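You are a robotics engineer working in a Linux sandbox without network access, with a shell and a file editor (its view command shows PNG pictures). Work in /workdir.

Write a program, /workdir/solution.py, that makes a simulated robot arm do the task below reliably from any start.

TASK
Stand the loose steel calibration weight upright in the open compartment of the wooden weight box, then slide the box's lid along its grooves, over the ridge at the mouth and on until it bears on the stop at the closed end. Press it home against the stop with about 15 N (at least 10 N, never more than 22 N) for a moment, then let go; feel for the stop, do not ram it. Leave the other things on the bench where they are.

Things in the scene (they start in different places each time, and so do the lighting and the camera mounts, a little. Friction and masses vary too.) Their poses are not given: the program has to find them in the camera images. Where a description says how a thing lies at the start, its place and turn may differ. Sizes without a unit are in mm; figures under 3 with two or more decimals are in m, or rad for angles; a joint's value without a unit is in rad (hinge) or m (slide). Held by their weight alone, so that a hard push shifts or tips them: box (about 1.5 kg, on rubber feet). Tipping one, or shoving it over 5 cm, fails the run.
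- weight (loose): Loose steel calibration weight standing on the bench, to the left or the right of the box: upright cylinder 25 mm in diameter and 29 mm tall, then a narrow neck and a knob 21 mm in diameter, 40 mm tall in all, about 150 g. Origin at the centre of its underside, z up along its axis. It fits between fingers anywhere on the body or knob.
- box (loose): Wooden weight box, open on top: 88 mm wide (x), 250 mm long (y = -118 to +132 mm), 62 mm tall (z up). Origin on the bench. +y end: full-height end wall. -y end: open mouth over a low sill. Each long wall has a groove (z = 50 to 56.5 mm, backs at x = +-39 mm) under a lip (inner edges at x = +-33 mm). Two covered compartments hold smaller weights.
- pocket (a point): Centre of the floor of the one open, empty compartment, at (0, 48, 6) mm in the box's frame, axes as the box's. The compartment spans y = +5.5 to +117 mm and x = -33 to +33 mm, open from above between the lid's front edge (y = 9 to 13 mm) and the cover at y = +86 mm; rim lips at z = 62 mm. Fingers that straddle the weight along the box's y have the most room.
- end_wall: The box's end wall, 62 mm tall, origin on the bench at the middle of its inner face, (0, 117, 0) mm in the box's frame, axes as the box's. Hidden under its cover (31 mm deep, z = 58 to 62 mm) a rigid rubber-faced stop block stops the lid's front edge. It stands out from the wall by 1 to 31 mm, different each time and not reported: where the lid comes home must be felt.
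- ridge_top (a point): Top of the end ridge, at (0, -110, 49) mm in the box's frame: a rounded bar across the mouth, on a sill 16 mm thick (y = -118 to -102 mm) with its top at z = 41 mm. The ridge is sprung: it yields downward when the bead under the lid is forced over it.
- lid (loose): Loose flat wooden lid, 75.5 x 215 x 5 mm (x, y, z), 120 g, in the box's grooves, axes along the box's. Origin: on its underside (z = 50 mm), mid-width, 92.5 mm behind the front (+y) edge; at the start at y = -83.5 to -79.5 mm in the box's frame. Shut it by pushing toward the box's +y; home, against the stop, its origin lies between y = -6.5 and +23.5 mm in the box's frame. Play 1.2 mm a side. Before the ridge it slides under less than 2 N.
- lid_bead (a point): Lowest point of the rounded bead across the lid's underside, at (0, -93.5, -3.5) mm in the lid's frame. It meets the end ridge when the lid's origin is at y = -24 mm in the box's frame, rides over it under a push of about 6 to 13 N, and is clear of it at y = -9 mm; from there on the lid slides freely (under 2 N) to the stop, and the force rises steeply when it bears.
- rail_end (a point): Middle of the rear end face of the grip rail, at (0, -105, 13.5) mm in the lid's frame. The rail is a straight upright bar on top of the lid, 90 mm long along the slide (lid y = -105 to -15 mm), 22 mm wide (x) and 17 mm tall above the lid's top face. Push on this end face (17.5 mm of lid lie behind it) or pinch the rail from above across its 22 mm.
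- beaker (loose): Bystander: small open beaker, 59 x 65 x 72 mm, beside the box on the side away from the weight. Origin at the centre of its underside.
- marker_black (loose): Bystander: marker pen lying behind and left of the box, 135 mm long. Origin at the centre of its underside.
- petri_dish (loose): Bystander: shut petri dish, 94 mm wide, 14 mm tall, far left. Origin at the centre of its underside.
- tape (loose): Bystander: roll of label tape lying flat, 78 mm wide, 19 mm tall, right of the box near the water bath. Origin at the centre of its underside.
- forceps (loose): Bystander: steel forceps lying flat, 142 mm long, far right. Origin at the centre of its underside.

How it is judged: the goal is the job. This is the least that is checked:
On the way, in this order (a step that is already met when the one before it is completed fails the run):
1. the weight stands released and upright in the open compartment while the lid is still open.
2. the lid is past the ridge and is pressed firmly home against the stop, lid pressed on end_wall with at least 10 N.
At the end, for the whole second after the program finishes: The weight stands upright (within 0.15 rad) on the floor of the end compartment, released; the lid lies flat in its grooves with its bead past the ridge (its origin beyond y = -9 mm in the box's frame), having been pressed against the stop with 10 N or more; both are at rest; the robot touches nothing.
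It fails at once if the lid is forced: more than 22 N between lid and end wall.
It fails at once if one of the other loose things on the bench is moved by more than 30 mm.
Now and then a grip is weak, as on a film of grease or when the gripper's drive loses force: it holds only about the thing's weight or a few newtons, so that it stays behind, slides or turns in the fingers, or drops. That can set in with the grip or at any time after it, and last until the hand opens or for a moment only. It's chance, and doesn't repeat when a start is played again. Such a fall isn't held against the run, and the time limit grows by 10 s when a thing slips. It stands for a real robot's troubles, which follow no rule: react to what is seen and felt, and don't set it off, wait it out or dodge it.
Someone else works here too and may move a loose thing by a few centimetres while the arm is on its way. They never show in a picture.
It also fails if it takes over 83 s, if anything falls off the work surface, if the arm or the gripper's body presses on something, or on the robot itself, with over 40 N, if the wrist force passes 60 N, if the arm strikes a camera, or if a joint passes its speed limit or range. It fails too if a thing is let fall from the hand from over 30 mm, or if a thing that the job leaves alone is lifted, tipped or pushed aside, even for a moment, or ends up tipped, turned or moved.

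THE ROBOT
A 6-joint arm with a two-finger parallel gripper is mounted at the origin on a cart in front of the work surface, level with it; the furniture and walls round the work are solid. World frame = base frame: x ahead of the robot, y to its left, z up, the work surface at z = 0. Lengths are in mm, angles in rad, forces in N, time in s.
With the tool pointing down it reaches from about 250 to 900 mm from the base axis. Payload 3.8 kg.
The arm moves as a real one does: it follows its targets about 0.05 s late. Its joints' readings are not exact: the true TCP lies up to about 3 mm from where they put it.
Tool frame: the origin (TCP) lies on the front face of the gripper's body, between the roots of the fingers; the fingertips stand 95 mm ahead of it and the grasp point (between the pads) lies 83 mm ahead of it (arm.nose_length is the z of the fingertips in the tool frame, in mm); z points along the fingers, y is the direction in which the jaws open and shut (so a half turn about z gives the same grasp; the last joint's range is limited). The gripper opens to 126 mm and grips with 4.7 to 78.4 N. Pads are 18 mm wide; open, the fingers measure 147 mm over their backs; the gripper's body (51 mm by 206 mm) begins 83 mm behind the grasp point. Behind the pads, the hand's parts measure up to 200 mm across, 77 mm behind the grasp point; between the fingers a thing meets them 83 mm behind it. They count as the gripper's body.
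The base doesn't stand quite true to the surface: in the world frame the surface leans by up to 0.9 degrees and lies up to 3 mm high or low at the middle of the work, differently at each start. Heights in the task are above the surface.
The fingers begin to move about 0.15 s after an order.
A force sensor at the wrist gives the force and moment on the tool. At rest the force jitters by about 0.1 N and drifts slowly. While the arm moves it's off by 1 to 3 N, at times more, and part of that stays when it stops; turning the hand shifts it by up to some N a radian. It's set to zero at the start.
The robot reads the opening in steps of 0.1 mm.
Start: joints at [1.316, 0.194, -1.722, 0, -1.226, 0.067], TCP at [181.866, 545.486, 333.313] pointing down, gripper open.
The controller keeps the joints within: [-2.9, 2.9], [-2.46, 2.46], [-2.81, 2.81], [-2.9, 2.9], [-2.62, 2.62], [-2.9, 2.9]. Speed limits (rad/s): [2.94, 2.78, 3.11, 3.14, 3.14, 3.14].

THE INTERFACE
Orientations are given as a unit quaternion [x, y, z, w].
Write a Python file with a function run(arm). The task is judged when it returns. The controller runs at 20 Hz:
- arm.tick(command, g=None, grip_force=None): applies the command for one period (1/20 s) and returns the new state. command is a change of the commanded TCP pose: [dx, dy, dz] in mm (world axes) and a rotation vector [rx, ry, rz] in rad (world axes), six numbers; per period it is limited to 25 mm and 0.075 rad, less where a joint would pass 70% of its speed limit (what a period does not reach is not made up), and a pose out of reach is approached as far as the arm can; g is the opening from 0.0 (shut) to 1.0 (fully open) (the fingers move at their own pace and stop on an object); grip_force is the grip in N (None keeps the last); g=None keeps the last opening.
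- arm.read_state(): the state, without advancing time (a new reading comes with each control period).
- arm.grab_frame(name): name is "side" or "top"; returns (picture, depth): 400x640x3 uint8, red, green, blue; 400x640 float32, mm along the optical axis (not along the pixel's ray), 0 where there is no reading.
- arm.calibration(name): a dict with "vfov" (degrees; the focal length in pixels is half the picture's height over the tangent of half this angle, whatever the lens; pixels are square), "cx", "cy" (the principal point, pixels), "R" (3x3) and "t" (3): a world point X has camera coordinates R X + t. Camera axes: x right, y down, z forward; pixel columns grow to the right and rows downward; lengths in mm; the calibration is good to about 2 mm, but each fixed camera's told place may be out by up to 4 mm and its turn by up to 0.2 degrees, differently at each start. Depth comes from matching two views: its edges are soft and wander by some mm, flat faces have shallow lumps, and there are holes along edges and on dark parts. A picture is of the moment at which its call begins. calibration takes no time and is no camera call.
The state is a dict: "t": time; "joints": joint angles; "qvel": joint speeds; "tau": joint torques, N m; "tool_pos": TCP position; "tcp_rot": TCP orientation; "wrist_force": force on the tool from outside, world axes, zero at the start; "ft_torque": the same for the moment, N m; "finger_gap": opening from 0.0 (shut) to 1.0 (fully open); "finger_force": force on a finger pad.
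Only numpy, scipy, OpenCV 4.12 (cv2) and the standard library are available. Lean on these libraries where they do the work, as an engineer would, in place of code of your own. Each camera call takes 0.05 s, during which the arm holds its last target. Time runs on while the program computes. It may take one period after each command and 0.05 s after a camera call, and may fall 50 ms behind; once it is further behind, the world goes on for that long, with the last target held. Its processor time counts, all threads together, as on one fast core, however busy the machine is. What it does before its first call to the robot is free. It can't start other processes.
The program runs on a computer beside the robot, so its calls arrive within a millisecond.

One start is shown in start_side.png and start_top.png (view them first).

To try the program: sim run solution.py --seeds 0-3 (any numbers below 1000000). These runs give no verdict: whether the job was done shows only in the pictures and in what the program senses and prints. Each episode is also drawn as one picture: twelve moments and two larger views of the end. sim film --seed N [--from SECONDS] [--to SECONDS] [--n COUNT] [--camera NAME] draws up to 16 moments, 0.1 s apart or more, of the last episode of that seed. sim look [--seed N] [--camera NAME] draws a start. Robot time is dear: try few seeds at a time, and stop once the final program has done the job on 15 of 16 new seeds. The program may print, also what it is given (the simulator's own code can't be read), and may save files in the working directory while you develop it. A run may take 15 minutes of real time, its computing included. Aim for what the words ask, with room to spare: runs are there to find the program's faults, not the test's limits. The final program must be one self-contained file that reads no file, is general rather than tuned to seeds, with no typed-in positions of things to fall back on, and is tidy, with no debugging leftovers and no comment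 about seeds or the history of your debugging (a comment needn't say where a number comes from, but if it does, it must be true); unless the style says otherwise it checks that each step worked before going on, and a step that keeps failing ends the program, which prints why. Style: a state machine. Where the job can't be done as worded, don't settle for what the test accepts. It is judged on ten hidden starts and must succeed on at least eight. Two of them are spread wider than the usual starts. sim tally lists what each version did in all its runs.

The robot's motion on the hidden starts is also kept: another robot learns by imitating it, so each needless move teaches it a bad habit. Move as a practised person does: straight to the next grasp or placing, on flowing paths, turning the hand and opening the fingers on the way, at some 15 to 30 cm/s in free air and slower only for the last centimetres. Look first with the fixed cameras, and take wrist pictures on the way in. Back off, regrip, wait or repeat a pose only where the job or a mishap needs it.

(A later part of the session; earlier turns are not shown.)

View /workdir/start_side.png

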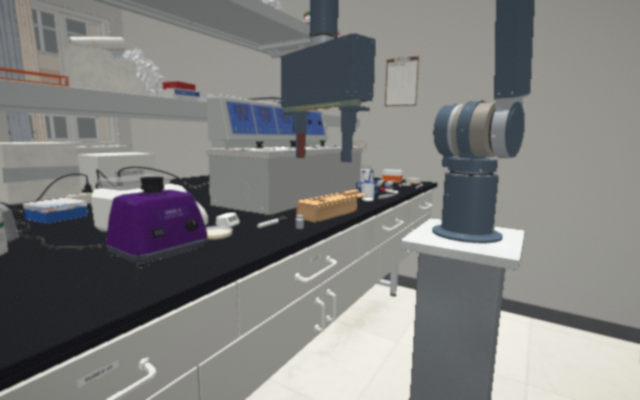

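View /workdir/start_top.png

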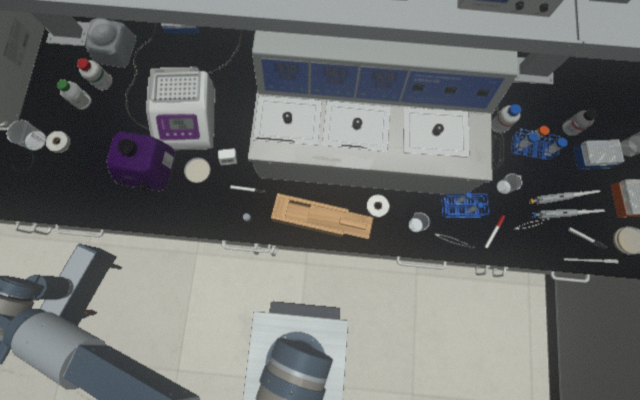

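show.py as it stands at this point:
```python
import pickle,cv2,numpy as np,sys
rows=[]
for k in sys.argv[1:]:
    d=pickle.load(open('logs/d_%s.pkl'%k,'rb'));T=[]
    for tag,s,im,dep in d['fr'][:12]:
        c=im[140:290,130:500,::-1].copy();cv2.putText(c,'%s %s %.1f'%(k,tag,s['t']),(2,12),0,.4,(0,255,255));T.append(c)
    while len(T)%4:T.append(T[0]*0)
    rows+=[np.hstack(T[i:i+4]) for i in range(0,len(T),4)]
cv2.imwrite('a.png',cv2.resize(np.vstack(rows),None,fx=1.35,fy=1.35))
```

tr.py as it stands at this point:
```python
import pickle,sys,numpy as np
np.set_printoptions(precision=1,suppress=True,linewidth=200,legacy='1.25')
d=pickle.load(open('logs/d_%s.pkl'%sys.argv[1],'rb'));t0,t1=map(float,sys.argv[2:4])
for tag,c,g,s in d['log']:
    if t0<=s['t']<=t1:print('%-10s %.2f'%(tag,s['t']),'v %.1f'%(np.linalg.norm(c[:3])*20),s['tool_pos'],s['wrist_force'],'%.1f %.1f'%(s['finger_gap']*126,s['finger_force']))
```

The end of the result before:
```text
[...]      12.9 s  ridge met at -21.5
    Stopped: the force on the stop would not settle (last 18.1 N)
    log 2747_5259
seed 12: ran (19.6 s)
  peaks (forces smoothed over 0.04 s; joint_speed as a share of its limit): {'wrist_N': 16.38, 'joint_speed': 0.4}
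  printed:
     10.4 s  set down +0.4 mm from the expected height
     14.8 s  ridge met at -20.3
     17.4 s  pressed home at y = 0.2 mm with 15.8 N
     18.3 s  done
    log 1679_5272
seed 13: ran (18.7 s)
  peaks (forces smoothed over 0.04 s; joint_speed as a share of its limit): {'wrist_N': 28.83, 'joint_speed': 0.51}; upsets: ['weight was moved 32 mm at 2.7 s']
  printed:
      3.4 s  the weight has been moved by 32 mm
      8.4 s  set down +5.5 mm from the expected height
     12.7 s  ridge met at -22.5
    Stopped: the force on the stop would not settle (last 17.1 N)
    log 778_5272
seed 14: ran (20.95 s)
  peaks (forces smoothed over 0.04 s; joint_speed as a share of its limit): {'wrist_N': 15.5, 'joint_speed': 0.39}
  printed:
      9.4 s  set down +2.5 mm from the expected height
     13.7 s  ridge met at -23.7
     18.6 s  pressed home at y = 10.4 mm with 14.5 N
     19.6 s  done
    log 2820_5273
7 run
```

```bash
cd /workdir; python3 show.py 1206_5242 972_5240 778_5272 1653_5261; python3 tr.py 2747_5259 15.5 17.5; python3 tr.py 778_5272 15.3 17; python3 tr.py 778_5272 4.6 5.6; python3 tr.py 778_5272 7.9 8.8;  python3 tr.py 1653_5261 0 11 | awk 'NR%6==0'
```

View /workdir/a.png

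```text
press      15.50 v 1.1 [ 462.  -128.1  155.1] [ -7.1 -16.8   1.6] 0.5 10.0
press      15.55 v 2.6 [ 462.  -128.1  155.1] [ -7.  -16.6   1.7] 0.5 9.9
press      15.60 v 2.5 [ 462.  -128.1  155.1] [ -7.  -16.6   1.6] 0.5 9.9
press      15.65 v 2.5 [ 462.  -128.1  155.1] [ -7.  -16.6   1.7] 0.5 9.9
press      15.70 v 2.5 [ 462.  -128.1  155.1] [ -7.  -16.6   1.7] 0.5 9.9
press      15.75 v 2.5 [ 462.  -128.1  155.1] [ -6.9 -16.7   1.5] 0.5 9.8
press      15.80 v 2.5 [ 462.  -128.1  155.1] [ -6.9 -16.4   1.6] 0.5 9.8
press      15.85 v 2.4 [ 462.  -128.1  155.1] [ -7.  -16.5   1.6] 0.5 9.8
press      15.90 v 2.4 [ 462.  -128.1  155.1] [ -6.9 -16.6   1.6] 0.5 9.8
press      15.95 v 2.5 [ 462.  -128.1  155.1] [ -6.9 -16.6   1.6] 0.5 9.8
press      16.00 v 2.5 [ 462.  -128.1  155.1] [ -6.9 -16.3   1.5] 0.5 9.8
press      16.05 v 2.3 [ 462.  -128.1  155.1] [ -7.  -16.3   1.6] 0.5 9.7
press      16.10 v 2.3 [ 462.  -128.1  155.1] [ -7.  -16.2   1.5] 0.5 9.7
press      16.15 v 2.3 [ 462.  -128.1  155.1] [ -6.9 -16.3   1.7] 0.5 9.7
press      16.20 v 2.3 [ 462.  -128.1  155.1] [ -6.8 -16.3   1.6] 0.5 9.7
press      16.25 v 2.3 [ 462.  -128.1  155.1] [ -6.7 -16.3   1.4] 0.5 9.7
press      16.30 v 2.3 [ 462.  -128.1  155.1] [ -6.8 -16.3   1.4] 0.5 9.7
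press      16.35 v 2.3 [ 462.  -128.1  155.1] [ -6.7 -16.1   1.6] 0.5 9.6
press      16.40 v 2.2 [ 462.  -128.1  155.1] [ -6.8 -16.2   1.5] 0.5 9.6
press      16.45 v 2.3 [ 462.  -128.1  155.1] [ -6.7 -16.1   1.4] 0.5 9.6
press      16.50 v 2.2 [ 462.  -128.1  155.1] [ -6.7 -16.2   1.6] 0.5 9.6
press      16.55 v 2.2 [ 462.  -128.1  155.1] [ -6.7 -16.1   1.5] 0.5 9.6
press      16.60 v 2.2 [ 462.  -128.1  155.1] [ -6.7 -16.1   1.5] 0.5 9.5
press      16.65 v 2.1 [ 462.  -128.1  155.1] [ -6.7 -16.    1.4] 0.5 9.5
press      16.70 v 2.1 [ 462.  -128.1  155.1] [ -6.6 -15.9   1.4] 0.5 9.5
press      16.75 v 2.0 [ 462.  -128.1  155.1] [ -6.6 -16.    1.4] 0.5 9.5
press      16.80 v 2.1 [ 462.  -128.1  155.1] [ -6.6 -16.    1.4] 0.5 9.5
press      16.85 v 2.1 [ 462.  -128.1  155.1] [ -6.6 -15.8   1.5] 0.5 9.4
press      16.90 v 2.0 [ 462.  -128.1  155.1] [ -6.6 -15.7   1.5] 0.5 9.4
press      16.95 v 1.9 [ 462.  -128.1  155.1] [ -6.6 -15.8   1.3] 0.5 9.4
press      17.00 v 2.0 [ 462.  -128.1  155.1] [ -6.6 -15.6   1.4] 0.5 9.4
press      17.05 v 1.9 [ 462.  -128.1  155.1] [ -6.6 -15.6   1.4] 0.5 9.4
press      17.10 v 1.9 [ 462.  -128.1  155.1] [ -6.6 -15.7   1.4] 0.5 9.3
press      17.15 v 1.9 [ 462.  -128.1  155.1] [ -6.5 -15.6   1.4] 0.5 9.3
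press      17.20 v 1.9 [ 462.  -128.1  155.1] [ -6.6 -15.7   1.2] 0.5 9.3
press      17.25 v 2.0 [ 462.  -128.1  155.1] [ -6.5 -15.6   1.3] 0.5 9.3
press      17.30 v 1.9 [ 462.  -128.1  155.1] [ -6.6 -15.6   1.4] 0.5 9.3
press      17.35 v 1.9 [ 462.  -128.1  155.1] [ -6.6 -15.6   1.3] 0.5 9.3
press      17.40 v 1.9 [ 462.  -128.1  155.1] [ -6.6 -15.6   1.3] 0.5 9.2
press      17.45 v 1.9 [ 462.  -128.1  155.1] [ -6.5 -15.7   1.2] 0.5 9.2
press      17.50 v 1.9 [ 462.  -128.1  155.1] [ -6.5 -15.5   1.2] 0.5 9.2
press      15.30 v 1.7 [ 445.8 -160.8  156.5] [ -2.1 -14.5   0.5] 0.5 9.1
press      15.35 v 1.6 [ 445.8 -160.8  156.5] [ -2.2 -14.8   0.5] 0.5 9.1
press      15.40 v 1.8 [ 445.8 -160.8  156.5] [ -2.2 -14.6   0.5] 0.5 9.1
press      15.45 v 1.7 [ 445.8 -160.8  156.5] [ -2.4 -14.8   0.5] 0.5 9.1
press      15.50 v 1.8 [ 445.8 -160.8  156.5] [ -2.1 -14.6   0.6] 0.5 9.1
press      15.55 v 1.7 [ 445.8 -160.8  156.5] [ -2.3 -14.6   0.6] 0.5 9.0
press      15.60 v 1.7 [ 445.8 -160.8  156.5] [ -2.2 -14.5   0.5] 0.5 9.0
press      15.65 v 1.6 [ 445.8 -160.8  156.5] [ -2.4 -14.6   0.5] 0.5 9.0
press      15.70 v 1.7 [ 445.8 -160.8  156.5] [ -2.2 -14.4   0.6] 0.5 9.0
press      15.75 v 1.6 [ 445.8 -160.8  156.5] [ -2.1 -14.6   0.6] 0.5 9.0
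press      15.80 v 1.7 [ 445.8 -160.8  156.5] [ -2.2 -14.5   0.6] 0.5 9.0
press      15.85 v 1.6 [ 445.8 -160.8  156.5] [ -2.2 -14.6   0.5] 0.5 9.0
press      15.90 v 1.7 [ 445.8 -160.8  156.5] [ -2.2 -14.4   0.6] 0.5 9.0
press      15.95 v 1.6 [ 445.8 -160.8  156.5] [ -2.3 -14.5   0.7] 0.5 9.0
press      16.00 v 1.6 [ 445.8 -160.8  156.5] [ -2.2 -14.4   0.7] 0.5 9.0
press      16.05 v 1.6 [ 445.8 -160.8  156.5] [ -2.4 -14.4   0.8] 0.5 9.0
press      16.10 v 1.6 [ 445.8 -160.8  156.5] [ -2.1 -14.4   0.7] 0.5 9.0
press      16.15 v 1.5 [ 445.8 -160.8  156.5] [ -2.1 -14.3   0.9] 0.5 9.0
press      16.20 v 1.5 [ 445.9 -160.8  156.5] [ -2.1 -14.4   0.5] 0.5 8.9
press      16.25 v 1.6 [ 445.8 -160.8  156.5] [ -2.3 -14.5   0.7] 0.5 8.9
press      16.30 v 1.6 [ 445.9 -160.8  156.5] [ -2.2 -14.3   0.7] 0.5 8.9
press      16.35 v 1.5 [ 445.8 -160.8  156.5] [ -2.1 -14.4   0.6] 0.5 8.9
press      16.40 v 1.6 [ 445.8 -160.8  156.5] [ -2.1 -14.3   0.6] 0.5 8.9
press      16.45 v 1.5 [ 445.9 -160.8  156.5] [ -2.1 -14.2   0.6] 0.5 8.9
press      16.50 v 1.5 [ 445.9 -160.8  156.5] [ -2.  -14.4   0.8] 0.5 8.9
press      16.55 v 1.5 [ 445.9 -160.8  156.5] [ -2.2 -14.2   0.7] 0.5 8.9
press      16.60 v 1.5 [ 445.9 -160.8  156.5] [ -2.1 -14.2   0.8] 0.5 8.9
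press      16.65 v 1.4 [ 445.9 -160.8  156.5] [ -1.9 -14.2   0.8] 0.5 8.8
press      16.70 v 1.5 [ 445.9 -160.8  156.5] [ -1.8 -14.1   0.7] 0.5 8.8
press      16.75 v 1.4 [ 445.9 -160.8  156.5] [ -1.8 -14.3   0.7] 0.5 8.8
press      16.80 v 1.5 [ 445.9 -160.8  156.5] [ -1.8 -14.1   0.7] 0.5 8.8
press      16.85 v 1.4 [ 445.9 -160.8  156.5] [ -2.  -14.2   0.8] 0.5 8.8
press      16.90 v 1.4 [ 445.9 -160.8  156.5] [ -1.7 -14.2   0.9] 0.5 8.8
press      16.95 v 1.4 [ 445.9 -160.8  156.5] [ -1.7 -14.1   0.7] 0.5 8.8
press      17.00 v 1.4 [ 445.9 -160.8  156.5] [ -1.9 -14.1   0.7] 0.5 8.8
grasp      4.60 v 90.9 [ 447.3 -321.6  130.9] [3.  2.4 0.5] 59.9 0.0
grasp      4.65 v 84.7 [ 447.9 -322.3  126.7] [3.3 2.6 0.2] 59.9 0.0
grasp      4.70 v 76.2 [ 447.8 -322.5  122. ] [2.9 2.6 0.1] 59.9 0.0
grasp      4.75 v 66.8 [ 447.3 -322.4  117.5] [ 2.5  2.8 -0.3] 59.9 0.0
grasp      4.80 v 57.4 [ 446.6 -322.2  113.3] [ 2.6  2.9 -0.1] 59.9 0.0
grasp      4.85 v 47.9 [ 446.  -322.   109.8] [ 2.6  3.2 -0.3] 59.9 0.0
grasp      4.90 v 38.4 [ 445.7 -322.   107. ] [ 3.1  2.7 -0.5] 59.9 0.0
grasp      4.95 v 28.8 [ 445.6 -322.   104.9] [ 2.8  2.8 -0.3] 59.9 0.0
grasp      5.00 v 19.2 [ 445.5 -322.1  103.5] [ 2.7  2.9 -0.1] 59.9 0.0
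grasp      5.05 v 10.5 [ 445.6 -322.2  102.5] [2.9 2.7 0.1] 59.9 0.0
grasp      5.10 v 4.2 [ 445.6 -322.2  102.1] [3.  2.7 0.1] 59.9 0.0
grasp      5.15 v 0.9 [ 445.6 -322.3  102. ] [3.2 2.9 0.2] 55.2 0.0
grasp      5.20 v 0.0 [ 445.7 -322.3  102. ] [3.  2.9 0.2] 46.2 0.0
grasp      5.30 v 0.0 [ 445.7 -322.3  102. ] [1.5 3.6 0.4] 24.7 0.4
grasp      5.35 v 0.0 [ 445.7 -322.4  102. ] [ 2.8  2.9 -1. ] 24.4 14.0
grasp      5.40 v 0.0 [ 445.7 -322.4  102. ] [ 2.8  2.9 -0.8] 24.4 14.0
carry      5.45 v 2.1 [ 445.7 -322.4  102. ] [ 2.9  3.  -1. ] 24.4 14.0
carry      5.50 v 9.7 [ 445.7 -322.4  102. ] [ 3.   2.8 -1. ] 24.4 14.0
carry      5.55 v 24.1 [ 445.7 -322.4  102. ] [ 2.9  2.9 -1. ] 24.4 14.0
carry      5.60 v 44.0 [ 445.7 -322.4  102. ] [ 3.   2.9 -1. ] 24.4 14.0
place      7.90 v 104.2 [468.9   1.4 148.6] [ 3.7  3.1 -1.3] 24.3 14.0
place      7.95 v 103.7 [468.8   1.5 143.2] [ 3.8  2.5 -1.4] 24.3 14.0
place      8.00 v 99.0 [468.7   1.6 137.8] [ 3.6  2.6 -1.3] 24.3 14.0
place      8.05 v 90.0 [468.5   1.6 132.6] [ 3.4  2.6 -1.3] 24.3 14.0
place      8.10 v 77.7 [468.4   1.6 127.9] [ 2.9  2.6 -1.6] 24.3 14.0
place      8.15 v 64.0 [468.3   1.6 123.9] [ 3.6  3.2 -1.7] 24.3 14.0
place      8.20 v 51.6 [468.3   1.6 120.6] [ 3.3  2.6 -2. ] 24.3 14.0
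place      8.25 v 42.1 [468.3   1.6 118.1] [ 3.3  2.9 -2. ] 24.3 14.0
place      8.30 v 35.4 [468.5   1.6 116.3] [ 3.4  3.5 -1.9] 24.3 14.0
place      8.35 v 30.3 [468.7   1.7 114.9] [ 3.3  3.1 -1.8] 24.3 14.0
place      8.40 v 25.1 [468.9   1.7 113.7] [ 3.4  3.2 -1.6] 24.3 14.0
place      8.45 v 19.3 [469.1   1.7 113. ] [-0.7  1.5 30.2] 24.3 14.0
place      8.50 v 6.0 [469.2   1.7 112.7] [ 0.1  1.5 30.4] 24.4 14.0
place      8.55 v 0.0 [469.2   1.7 112.7] [ 0.   0.5 28.9] 24.4 14.0
place      8.60 v 0.0 [469.2   1.7 112.7] [-0.   0.4 28.8] 24.4 14.0
place      8.65 v 0.0 [469.1   1.7 112.3] [3.6 3.  0.6] 29.1 0.0
place      8.70 v 0.0 [469.2   1.7 112.3] [ 2.4  2.5 -0.5] 33.0 0.0
place      8.75 v 1.5 [469.2   1.7 112.3] [3.2 2.5 0.2] 34.2 0.0
place      8.80 v 7.1 [469.3   1.7 112.3] [3.8 2.8 0.4] 34.7 0.0
approach   0.35 v 216.5 [186.  532.9 330.9] [-1.1  1.1  0.8] 101.7 0.0
approach   0.65 v 276.1 [210.  456.6 316.9] [-0.2 -0.1 -0.4] 60.4 0.0
approach   0.95 v 274.8 [235.5 379.8 302.9] [ 0.6  0.6 -0.9] 59.9 0.0
approach   1.25 v 273.3 [261.  303.1 288.7] [ 0.8  1.5 -0.6] 59.9 0.0
approach   1.55 v 271.6 [287.4 225.9 274.7] [ 0.3  1.1 -0.8] 59.9 0.0
approach   1.85 v 269.9 [313.  149.1 260.6] [ 0.7  1.4 -0.1] 59.9 0.0
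approach   2.15 v 268.2 [338.2  73.3 248.7] [2.2 1.6 0.4] 59.9 0.0
approach   2.45 v 266.4 [358.4  -2.5 230.4] [0.6 1.7 0.3] 59.9 0.0
approach   2.75 v 264.8 [383.1 -76.6 216.2] [ 1.8  1.9 -1.8] 59.9 0.0
approach   3.05 v 263.2 [ 407.6 -150.1  201.7] [ 2.2  2.6 -1.3] 59.9 0.0
approach   3.35 v 259.7 [ 432.6 -222.6  184.8] [ 2.2  1.8 -0.8] 59.9 0.0
approach   3.65 v 104.9 [ 452.  -276.8  153.6] [ 2.7  1.1 -0.8] 59.9 0.0
grasp      4.00 v 133.7 [ 473.4 -297.9  155.4] [ 2.5  2.6 -0.6] 59.9 0.0
grasp      4.30 v 152.2 [ 502.9 -329.1  169.8] [1.8 2.5 0.7] 59.9 0.0
grasp      4.60 v 152.1 [ 532.3 -360.3  184.9] [ 2.9  0.9 -0.3] 59.9 0.0
grasp      4.90 v 75.3 [ 556.9 -386.2  190.9] [2.6 1.6 1. ] 59.9 0.0
grasp      5.20 v 101.5 [ 555.8 -387.3  161.4] [ 1.6  2.3 -0.3] 59.9 0.0
grasp      5.50 v 100.5 [ 554.6 -387.7  129.4] [ 2.7  2.1 -0.2] 59.9 0.0
grasp      5.80 v 48.5 [ 554.4 -387.2  103.9] [ 2.1  1.8 -0.5] 59.9 0.0
grasp      6.10 v 0.9 [ 554.9 -387.1   97.3] [ 2.1  1.8 -0.2] 55.2 0.0
carry      6.45 v 8.9 [ 554.9 -387.1   97.3] [2.4 2.2 0.4] 24.4 14.0
carry      6.75 v 99.4 [ 553.1 -385.4  106.2] [ 2.   2.3 -2.3] 24.4 14.0
carry      7.05 v 101.3 [ 554.2 -385.4  142.3] [ 2.9  2.2 -1.3] 24.4 14.0
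carry      7.35 v 101.3 [ 554.7 -386.7  173.5] [ 2.   1.8 -1.3] 24.4 14.0
carry      7.65 v 99.1 [ 554.8 -387.   204.2] [ 2.7  1.7 -1.5] 24.4 14.0
carry      7.95 v 249.4 [ 551.3 -364.9  225.5] [ 1.4 -0.1 -0.5] 24.4 14.0
carry      8.25 v 274.1 [ 540.8 -281.3  217.7] [ 1.3  2.  -0.8] 24.4 14.0
carry      8.55 v 274.1 [ 532.1 -200.   211.1] [ 2.5  1.6 -2. ] 24.4 14.0
carry      8.85 v 274.1 [ 523.2 -118.6  204.4] [ 1.8  2.2 -2.3] 24.4 14.0
carry      9.15 v 274.1 [514.4 -37.2 197.7] [ 3.2  2.8 -0.9] 24.4 14.0
carry      9.45 v 69.9 [508.   28.6 191.9] [ 2.3  2.8 -2.1] 24.4 14.0
place      9.80 v 76.8 [505.9  32.4 173.9] [ 2.3  0.9 -1. ] 24.4 14.0
place      10.10 v 103.7 [503.   34.  143.8] [ 2.2  1.6 -1.5] 24.4 14.0
place      10.40 v 42.1 [502.8  34.2 118.7] [ 3.2  1.9 -1.7] 24.4 14.0
place      10.70 v 10.3 [503.4  34.3 111.7] [ 2.6  1.8 -1.6] 24.4 14.0
place      11.00 v 7.8 [503.4  34.3 109.4] [ 2.6  2.2 -1.3] 24.4 14.0
```

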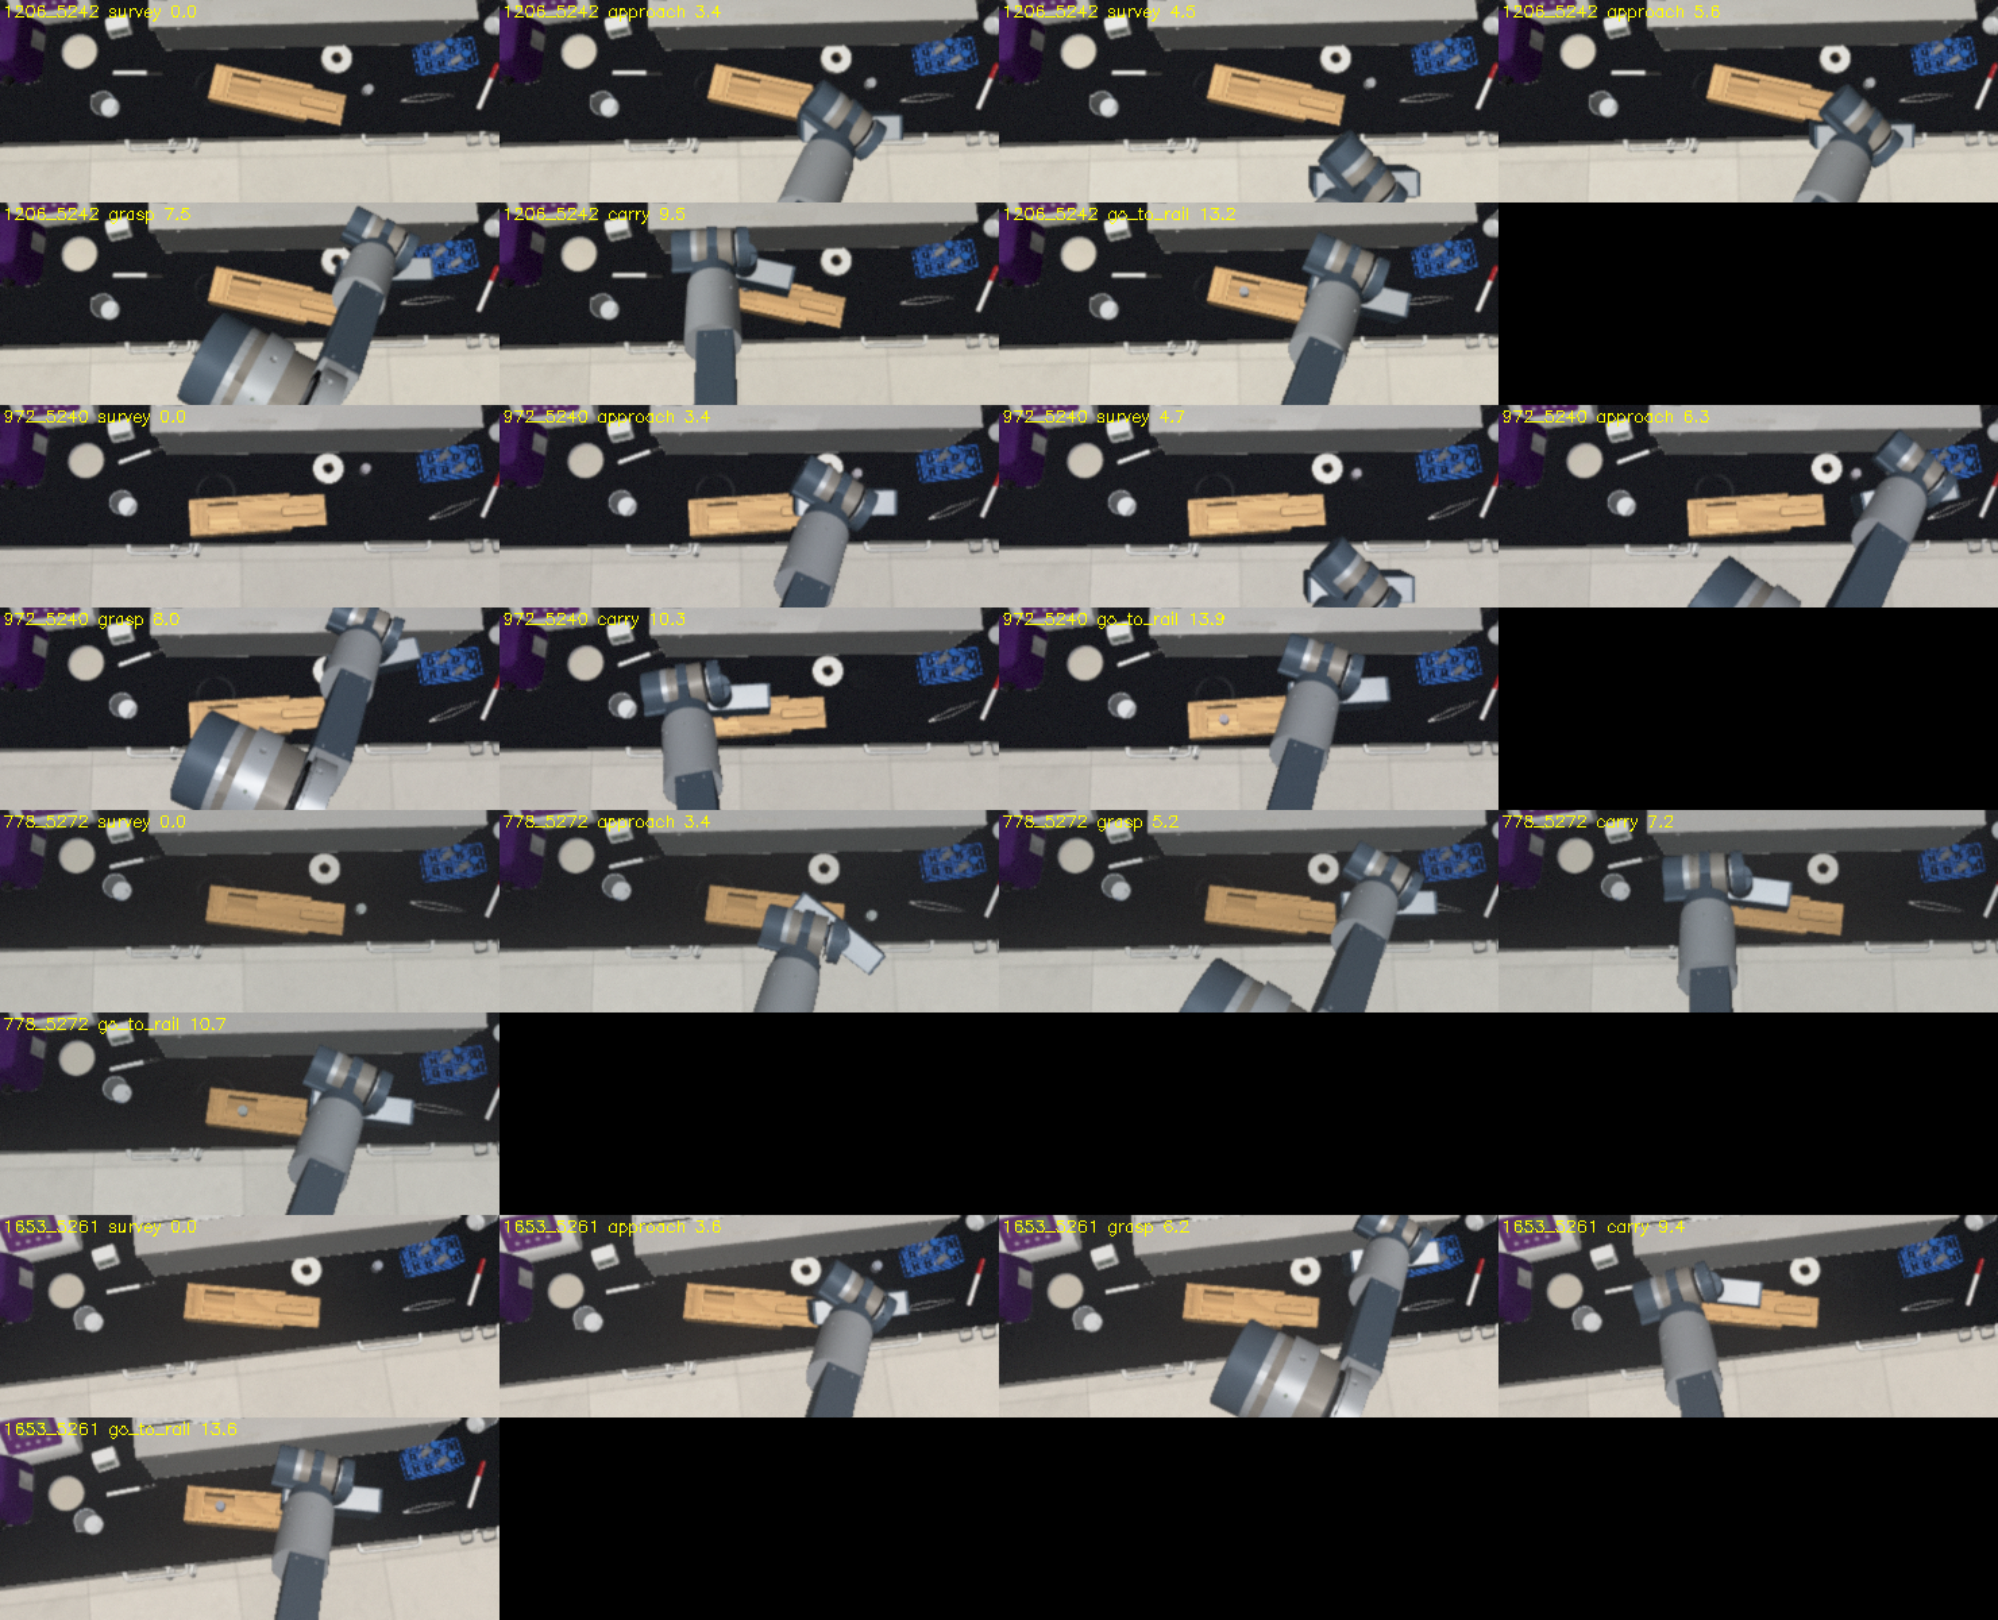

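```bash
cd /workdir; python3 tr.py 2747_5259 14.0 15.0; python3 tr.py 778_5272 13.9 14.8; cat > t4.py <<'E'
import pickle,glob,time,numpy as np,solution as S,sys,os
np.set_printoptions(precision=1,suppress=True,linewidth=200,legacy='1.25')
om=S.match_weight
def mw(*a):
    r=om(*a)
    if r[0]>.65:print('[%.2f@%d,%d]'%(r[0],*a[2][:2]),end='')
    return r
S.match_weight=mw
for k in sys.argv[1:]:
    d=pickle.load(open('logs/d_%s.pkl'%k,'rb'));b=None;pl=None
    for tag,s,im,dep in d['fr']:
        v=S.View(im,dep,d['cal'],pl);pl=v.bench;h=S.find_hand_shift(v,s);b=S.find_box(v,b) or b;w=S.find_weight(v,b,may_lie=tag=='go_to_rail')
        print(k,tag,h,w,v.fit_bench()*[1e3,1e3,1])
        if tag=='survey':w0=w
        if tag=='approach':
            g=v.level_grid(w0.base[:2],(40,40),5,30)
            if w is None: print(v.sample(v.height,g).round().astype(int)%1000)
E
python3 t4.py 1206_5242 972_5240 778_5272 1653_5261 2>&1 | grep -v -i warn
```

```text
feel_for_stop 14.00 v 8.0 [ 460.8 -132.3  155. ] [-1.9  2.5  0. ] 0.5 0.0
feel_for_stop 14.05 v 8.0 [ 460.9 -132.   155. ] [-2.4  2.4  0.2] 0.5 0.1
feel_for_stop 14.10 v 8.0 [ 461.  -131.6  155. ] [-2.3  2.2  0.1] 0.5 0.1
feel_for_stop 14.15 v 8.0 [ 461.1 -131.2  155. ] [-2.2  2.1  0. ] 0.5 0.1
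feel_for_stop 14.20 v 8.0 [ 461.3 -130.9  155. ] [-2.1  2.1  0.2] 0.5 0.1
feel_for_stop 14.25 v 8.0 [ 461.4 -130.5  155. ] [-2.1  2.4  0.2] 0.5 0.1
feel_for_stop 14.30 v 8.0 [ 461.5 -130.1  155. ] [-2.2  2.4  0. ] 0.5 0.1
feel_for_stop 14.35 v 8.0 [ 461.6 -129.7  155. ] [-2.2  2.6 -0. ] 0.5 0.1
feel_for_stop 14.40 v 8.0 [ 461.7 -129.3  155. ] [-2.3  2.2  0.1] 0.5 0.1
feel_for_stop 14.45 v 8.0 [ 461.8 -128.9  155. ] [-2.2  2.3  0.2] 0.5 0.1
feel_for_stop 14.50 v 8.0 [ 461.9 -128.6  155. ] [-2.4  0.9 -0. ] 0.5 0.8
feel_for_stop 14.55 v 8.0 [ 462.  -128.3  155.1] [-4.1 -7.   0.7] 0.5 4.8
press      14.60 v 0.0 [ 462.  -128.2  155.1] [ -5.2 -10.6   0.9] 0.5 6.7
press      14.65 v 1.0 [ 462.  -128.2  155.1] [ -5.1 -10.4   1. ] 0.5 6.7
press      14.70 v 1.1 [ 462.  -128.2  155.1] [ -5.1 -10.4   1. ] 0.5 6.7
press      14.75 v 1.2 [ 462.  -128.2  155.1] [ -5.1 -10.3   0.9] 0.5 6.6
press      14.80 v 1.2 [ 462.  -128.2  155.1] [ -5.2 -10.5   1. ] 0.5 6.6
press      14.85 v 1.1 [ 462.  -128.2  155.1] [ -5.3 -10.5   1. ] 0.5 6.6
press      14.90 v 1.1 [ 462.  -128.2  155.1] [ -5.1 -10.4   1.2] 0.5 6.6
press      14.95 v 1.2 [ 462.  -128.2  155.1] [ -5.2 -10.4   1. ] 0.5 6.6
press      15.00 v 1.1 [ 462.  -128.2  155.1] [ -5.2 -10.3   0.9] 0.5 6.6
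feel_for_stop 13.90 v 8.0 [ 445.1 -164.5  156.2] [ 3.6  2.6 -0.2] 0.5 0.1
feel_for_stop 13.95 v 8.0 [ 445.1 -164.1  156.2] [ 3.2  2.5 -0.4] 0.5 0.1
feel_for_stop 14.00 v 8.0 [ 445.2 -163.7  156.3] [ 3.5  2.6 -0.1] 0.5 0.1
feel_for_stop 14.05 v 8.0 [ 445.2 -163.3  156.3] [3.4 2.6 0. ] 0.5 0.1
feel_for_stop 14.10 v 8.0 [ 445.3 -162.9  156.3] [ 3.2  2.5 -0.3] 0.5 0.1
feel_for_stop 14.15 v 8.0 [ 445.4 -162.5  156.3] [ 3.5  2.6 -0.4] 0.5 0.1
feel_for_stop 14.20 v 8.0 [ 445.4 -162.1  156.3] [ 3.5  2.7 -0.4] 0.5 0.1
feel_for_stop 14.25 v 8.0 [ 445.5 -161.7  156.3] [ 3.6  2.5 -0.4] 0.5 0.1
feel_for_stop 14.30 v 8.0 [ 445.5 -161.3  156.3] [ 3.4  1.7 -0.7] 0.5 0.5
feel_for_stop 14.35 v 8.0 [ 445.8 -161.1  156.3] [ 2.7 -4.8 -0.2] 0.5 3.8
press      14.40 v 0.0 [ 445.8 -161.   156.3] [ 0.4 -9.1  0.2] 0.5 6.2
press      14.45 v 1.6 [ 445.8 -161.   156.4] [ 0.8 -9.   0. ] 0.5 6.1
press      14.50 v 1.6 [ 445.8 -161.   156.4] [ 0.8 -8.9  0.1] 0.5 6.1
press      14.55 v 1.7 [ 445.8 -161.   156.4] [ 0.7 -9.  -0.2] 0.5 6.1
press      14.60 v 1.7 [ 445.8 -161.   156.4] [ 0.7 -8.9 -0.2] 0.5 6.1
press      14.65 v 1.7 [ 445.8 -161.   156.4] [ 0.7 -8.9 -0.1] 0.5 6.1
press      14.70 v 1.7 [ 445.8 -161.   156.4] [ 0.5 -9.  -0.3] 0.5 6.0
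press      14.75 v 1.6 [ 445.8 -161.   156.4] [ 0.4 -8.9 -0.2] 0.5 6.0
press      14.80 v 1.7 [ 445.8 -160.9  156.4] [ 0.3 -8.9 -0.3] 0.5 6.0
  if w is None: print(v.sample(v.height,g).round().astype(int)%1000)
[0.98@490,-325]1206_5242 survey [ 3.4 -3.1  5.5] Weight(base=array([ 494.2, -327.9,    0. ]), heading=None) [ 5.7 11.4  0.6]
1206_5242 approach None None [ 5.4 11.2  0.5]
[[  6   2   1   2   3   3   2   2   2   0 192 192 192 192 192 461 469]
 [  3   2 999   1 999   3   0   5   2 192 192 192 192 192 192 444 456]
 [  0 999 998 998   0   2   3   3   1 192 192 192 192 192 192 192 418]
 [  3 999   0 999   1   2   3   3 192 192 192 192 192 192 192 192 333]
 [997 996   1 998   3   2   1   1   1 999 192 996   7 192 192 192 192]
 [192 192 192 192 192   0   3 999 999 994 994 994 997  11 192 192 192]
 [192 192 192 192 192 192 998   3 997   0 999 997 999 995   1   1 192]
 [192 192 192 192 192 192   4   3   1   1 997 994 991 993 997 997 999]
 [192 192 192 192 192 192  12  11  11   5 995 993 993 993   0 997 995]
 [192 192 192 192 192  17 192  22  11   6 999 994 995 996 995 995 992]
 [  0 999   1 192  13 192 192  29  11 192 998 995 998 993 995 992 995]
 [997 999   2   7  19  31  30  18   8 192 995 996 993 994 992 992 995]
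 [  0 999   0   2  15  28  27 192 192 998 995 993 996 994 996 991 192]
 [998 998 995 192 192 192  18 192   0 997 996 997 995 994 997 997 192]
 [  3 997 996 192 192 192  10   3 998 999 996 996 997 998 994 996 192]
 [  1   0 999 997 192 192 192 996   0 998 997 997 998 992 994 993 993]
 [  0 998 999   0 192 192 192 999   0 997 999 997 996 995 992 994 998]]
[0.97@508,-333]1206_5242 survey None Weight(base=array([ 510.5, -337. ,    0. ]), heading=None) [ 7.  11.3 -0. ]
[0.97@508,-336]1206_5242 approach None Weight(base=array([ 511.1, -337.3,    0. ]), heading=None) [ 5.  11.1  1. ]
1206_5242 grasp [-1.6  2.5  7.6] None [ 7.6 11.2 -0.5]
1206_5242 carry [0.2 0.4 4.3] None [ 4.6 11.3  1.1]
[0.97@500,-11]1206_5242 go_to_rail [-0.8  2.3  5.7] Weight(base=array([502.7, -11.3,   6. ]), heading=None) [ 7.2 11.7 -0.4]
[0.98@559,-318]972_5240 survey [-0.6 -5.5  2.4] Weight(base=array([ 564.1, -323.2,    0. ]), heading=None) [12.3  1.5 -5.6]
972_5240 approach None None [14.7  0.9 -6.6]
[[998 998   0 997   1 996   0   0 999   3 192 192 192 192 192 451 471]
 [999 994 997 997 997 996 998   0 999   3 192 192 192 192 192 423 463]
 [999   0   2 995 999 996 997 999 999 999 192 192 192 192 192 387 453]
 [192 998 998 996 994 997 994 997 996   3   3  20  43 192 207 342 422]
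 [  1 998   0   2 997   0 995 994 994 999   7  27  39 192 148 267 360]
 [  1   0 998 998 998 995 994 994 996 192  10  28  38  47  87 168 245]
 [  2   1 996 997 997 995 991 991 996 192   4  22  34  32  40  69 111]
 [  4   1 995 999 997 996 994 994 995 192 192  18  25  17  16  19  26]
 [192   5 998 999 998 996 998 192 996 996 192 192 192  16  10 998   0]
 [192   2 999 998 998 994   0 997 995 995 192 192 192   2 998 996 192]
 [  5   3   5 999   3   2 996 999 996 997 192 192 192 989 995 192 192]
 [  3   3   3   1   4 998 998 999   1 997 996 192 192 996 995 192 192]
 [  4   0 999   2   2   1 994 995   4   0 998 998 997 994 997 192 192]
 [  2   6   2   1   0 998 998   1 998   0   1   0 997 998 997 993 994]
 [  5   2   4   2   1   0 994   2   1   3   3 999 997 995 998 997   0]
 [  3   6 998   3   1   1   2   8   0   3 997   0   1   2   7 192  18]
 [  3   6   6  12  10   7  12  14  16  16  18  18  19  22  30 192 192]]
[0.98@549,-301]972_5240 survey [-0.7 -0.1  6.5] Weight(base=array([ 551.4, -300.9,    0. ]), heading=None) [14.8  1.2 -6.6]
[0.98@549,-301]972_5240 approach None Weight(base=array([ 550.9, -301.2,    0. ]), heading=None) [14.8  1.9 -6.7]
972_5240 grasp [-3.3 -2.7  4.7] None [14.   1.  -6.5]
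972_5240 carry [-2.8 -2.7  4.9] None [11.8  1.7 -5.5]
[0.96@440,41]972_5240 go_to_rail None Weight(base=array([442.4,  42.2,   6. ]), heading=None) [13.6  1.  -6.4]
[0.97@462,-291]778_5272 survey [4.1 0.3 0.9] Weight(base=array([ 466.7, -296.1,    0. ]), heading=None) [-4.4  5.   1.5]
[0.97@448,-318]778_5272 approach None Weight(base=array([ 449.5, -322.5,    0. ]), heading=None) [-5.1  4.6  1.7]
778_5272 grasp [2.3 1.6 1.8] None [-5.9  4.9  2. ]
778_5272 carry [2.7 2.2 2.5] None [-3.8  4.5  1. ]
[0.99@471,3]778_5272 go_to_rail [2.4 1.3 0.1] Weight(base=array([473.4,   2.8,   6. ]), heading=None) [-5.9  4.9  2.2]
[0.97@560,-385]1653_5261 survey [ 1.  -2.2  3.4] Weight(base=array([ 566. , -389.9,    0. ]), heading=None) [-8.9  9.2  5.4]
[0.96@563,-385]1653_5261 approach None Weight(base=array([ 565.8, -389.3,    0. ]), heading=None) [-9.   8.7  5.5]
1653_5261 grasp [-4.3  1.6  0.7] None [-10.5   8.8   6.5]
1653_5261 carry [-1.2  1.3  1.3] None [-7.9  8.6  4.9]
[0.97@513,30]1653_5261 go_to_rail [-2.7  1.8  0.7] Weight(base=array([515.7,  31.7,   6. ]), heading=None) [-9.1  9.   5.6]
```

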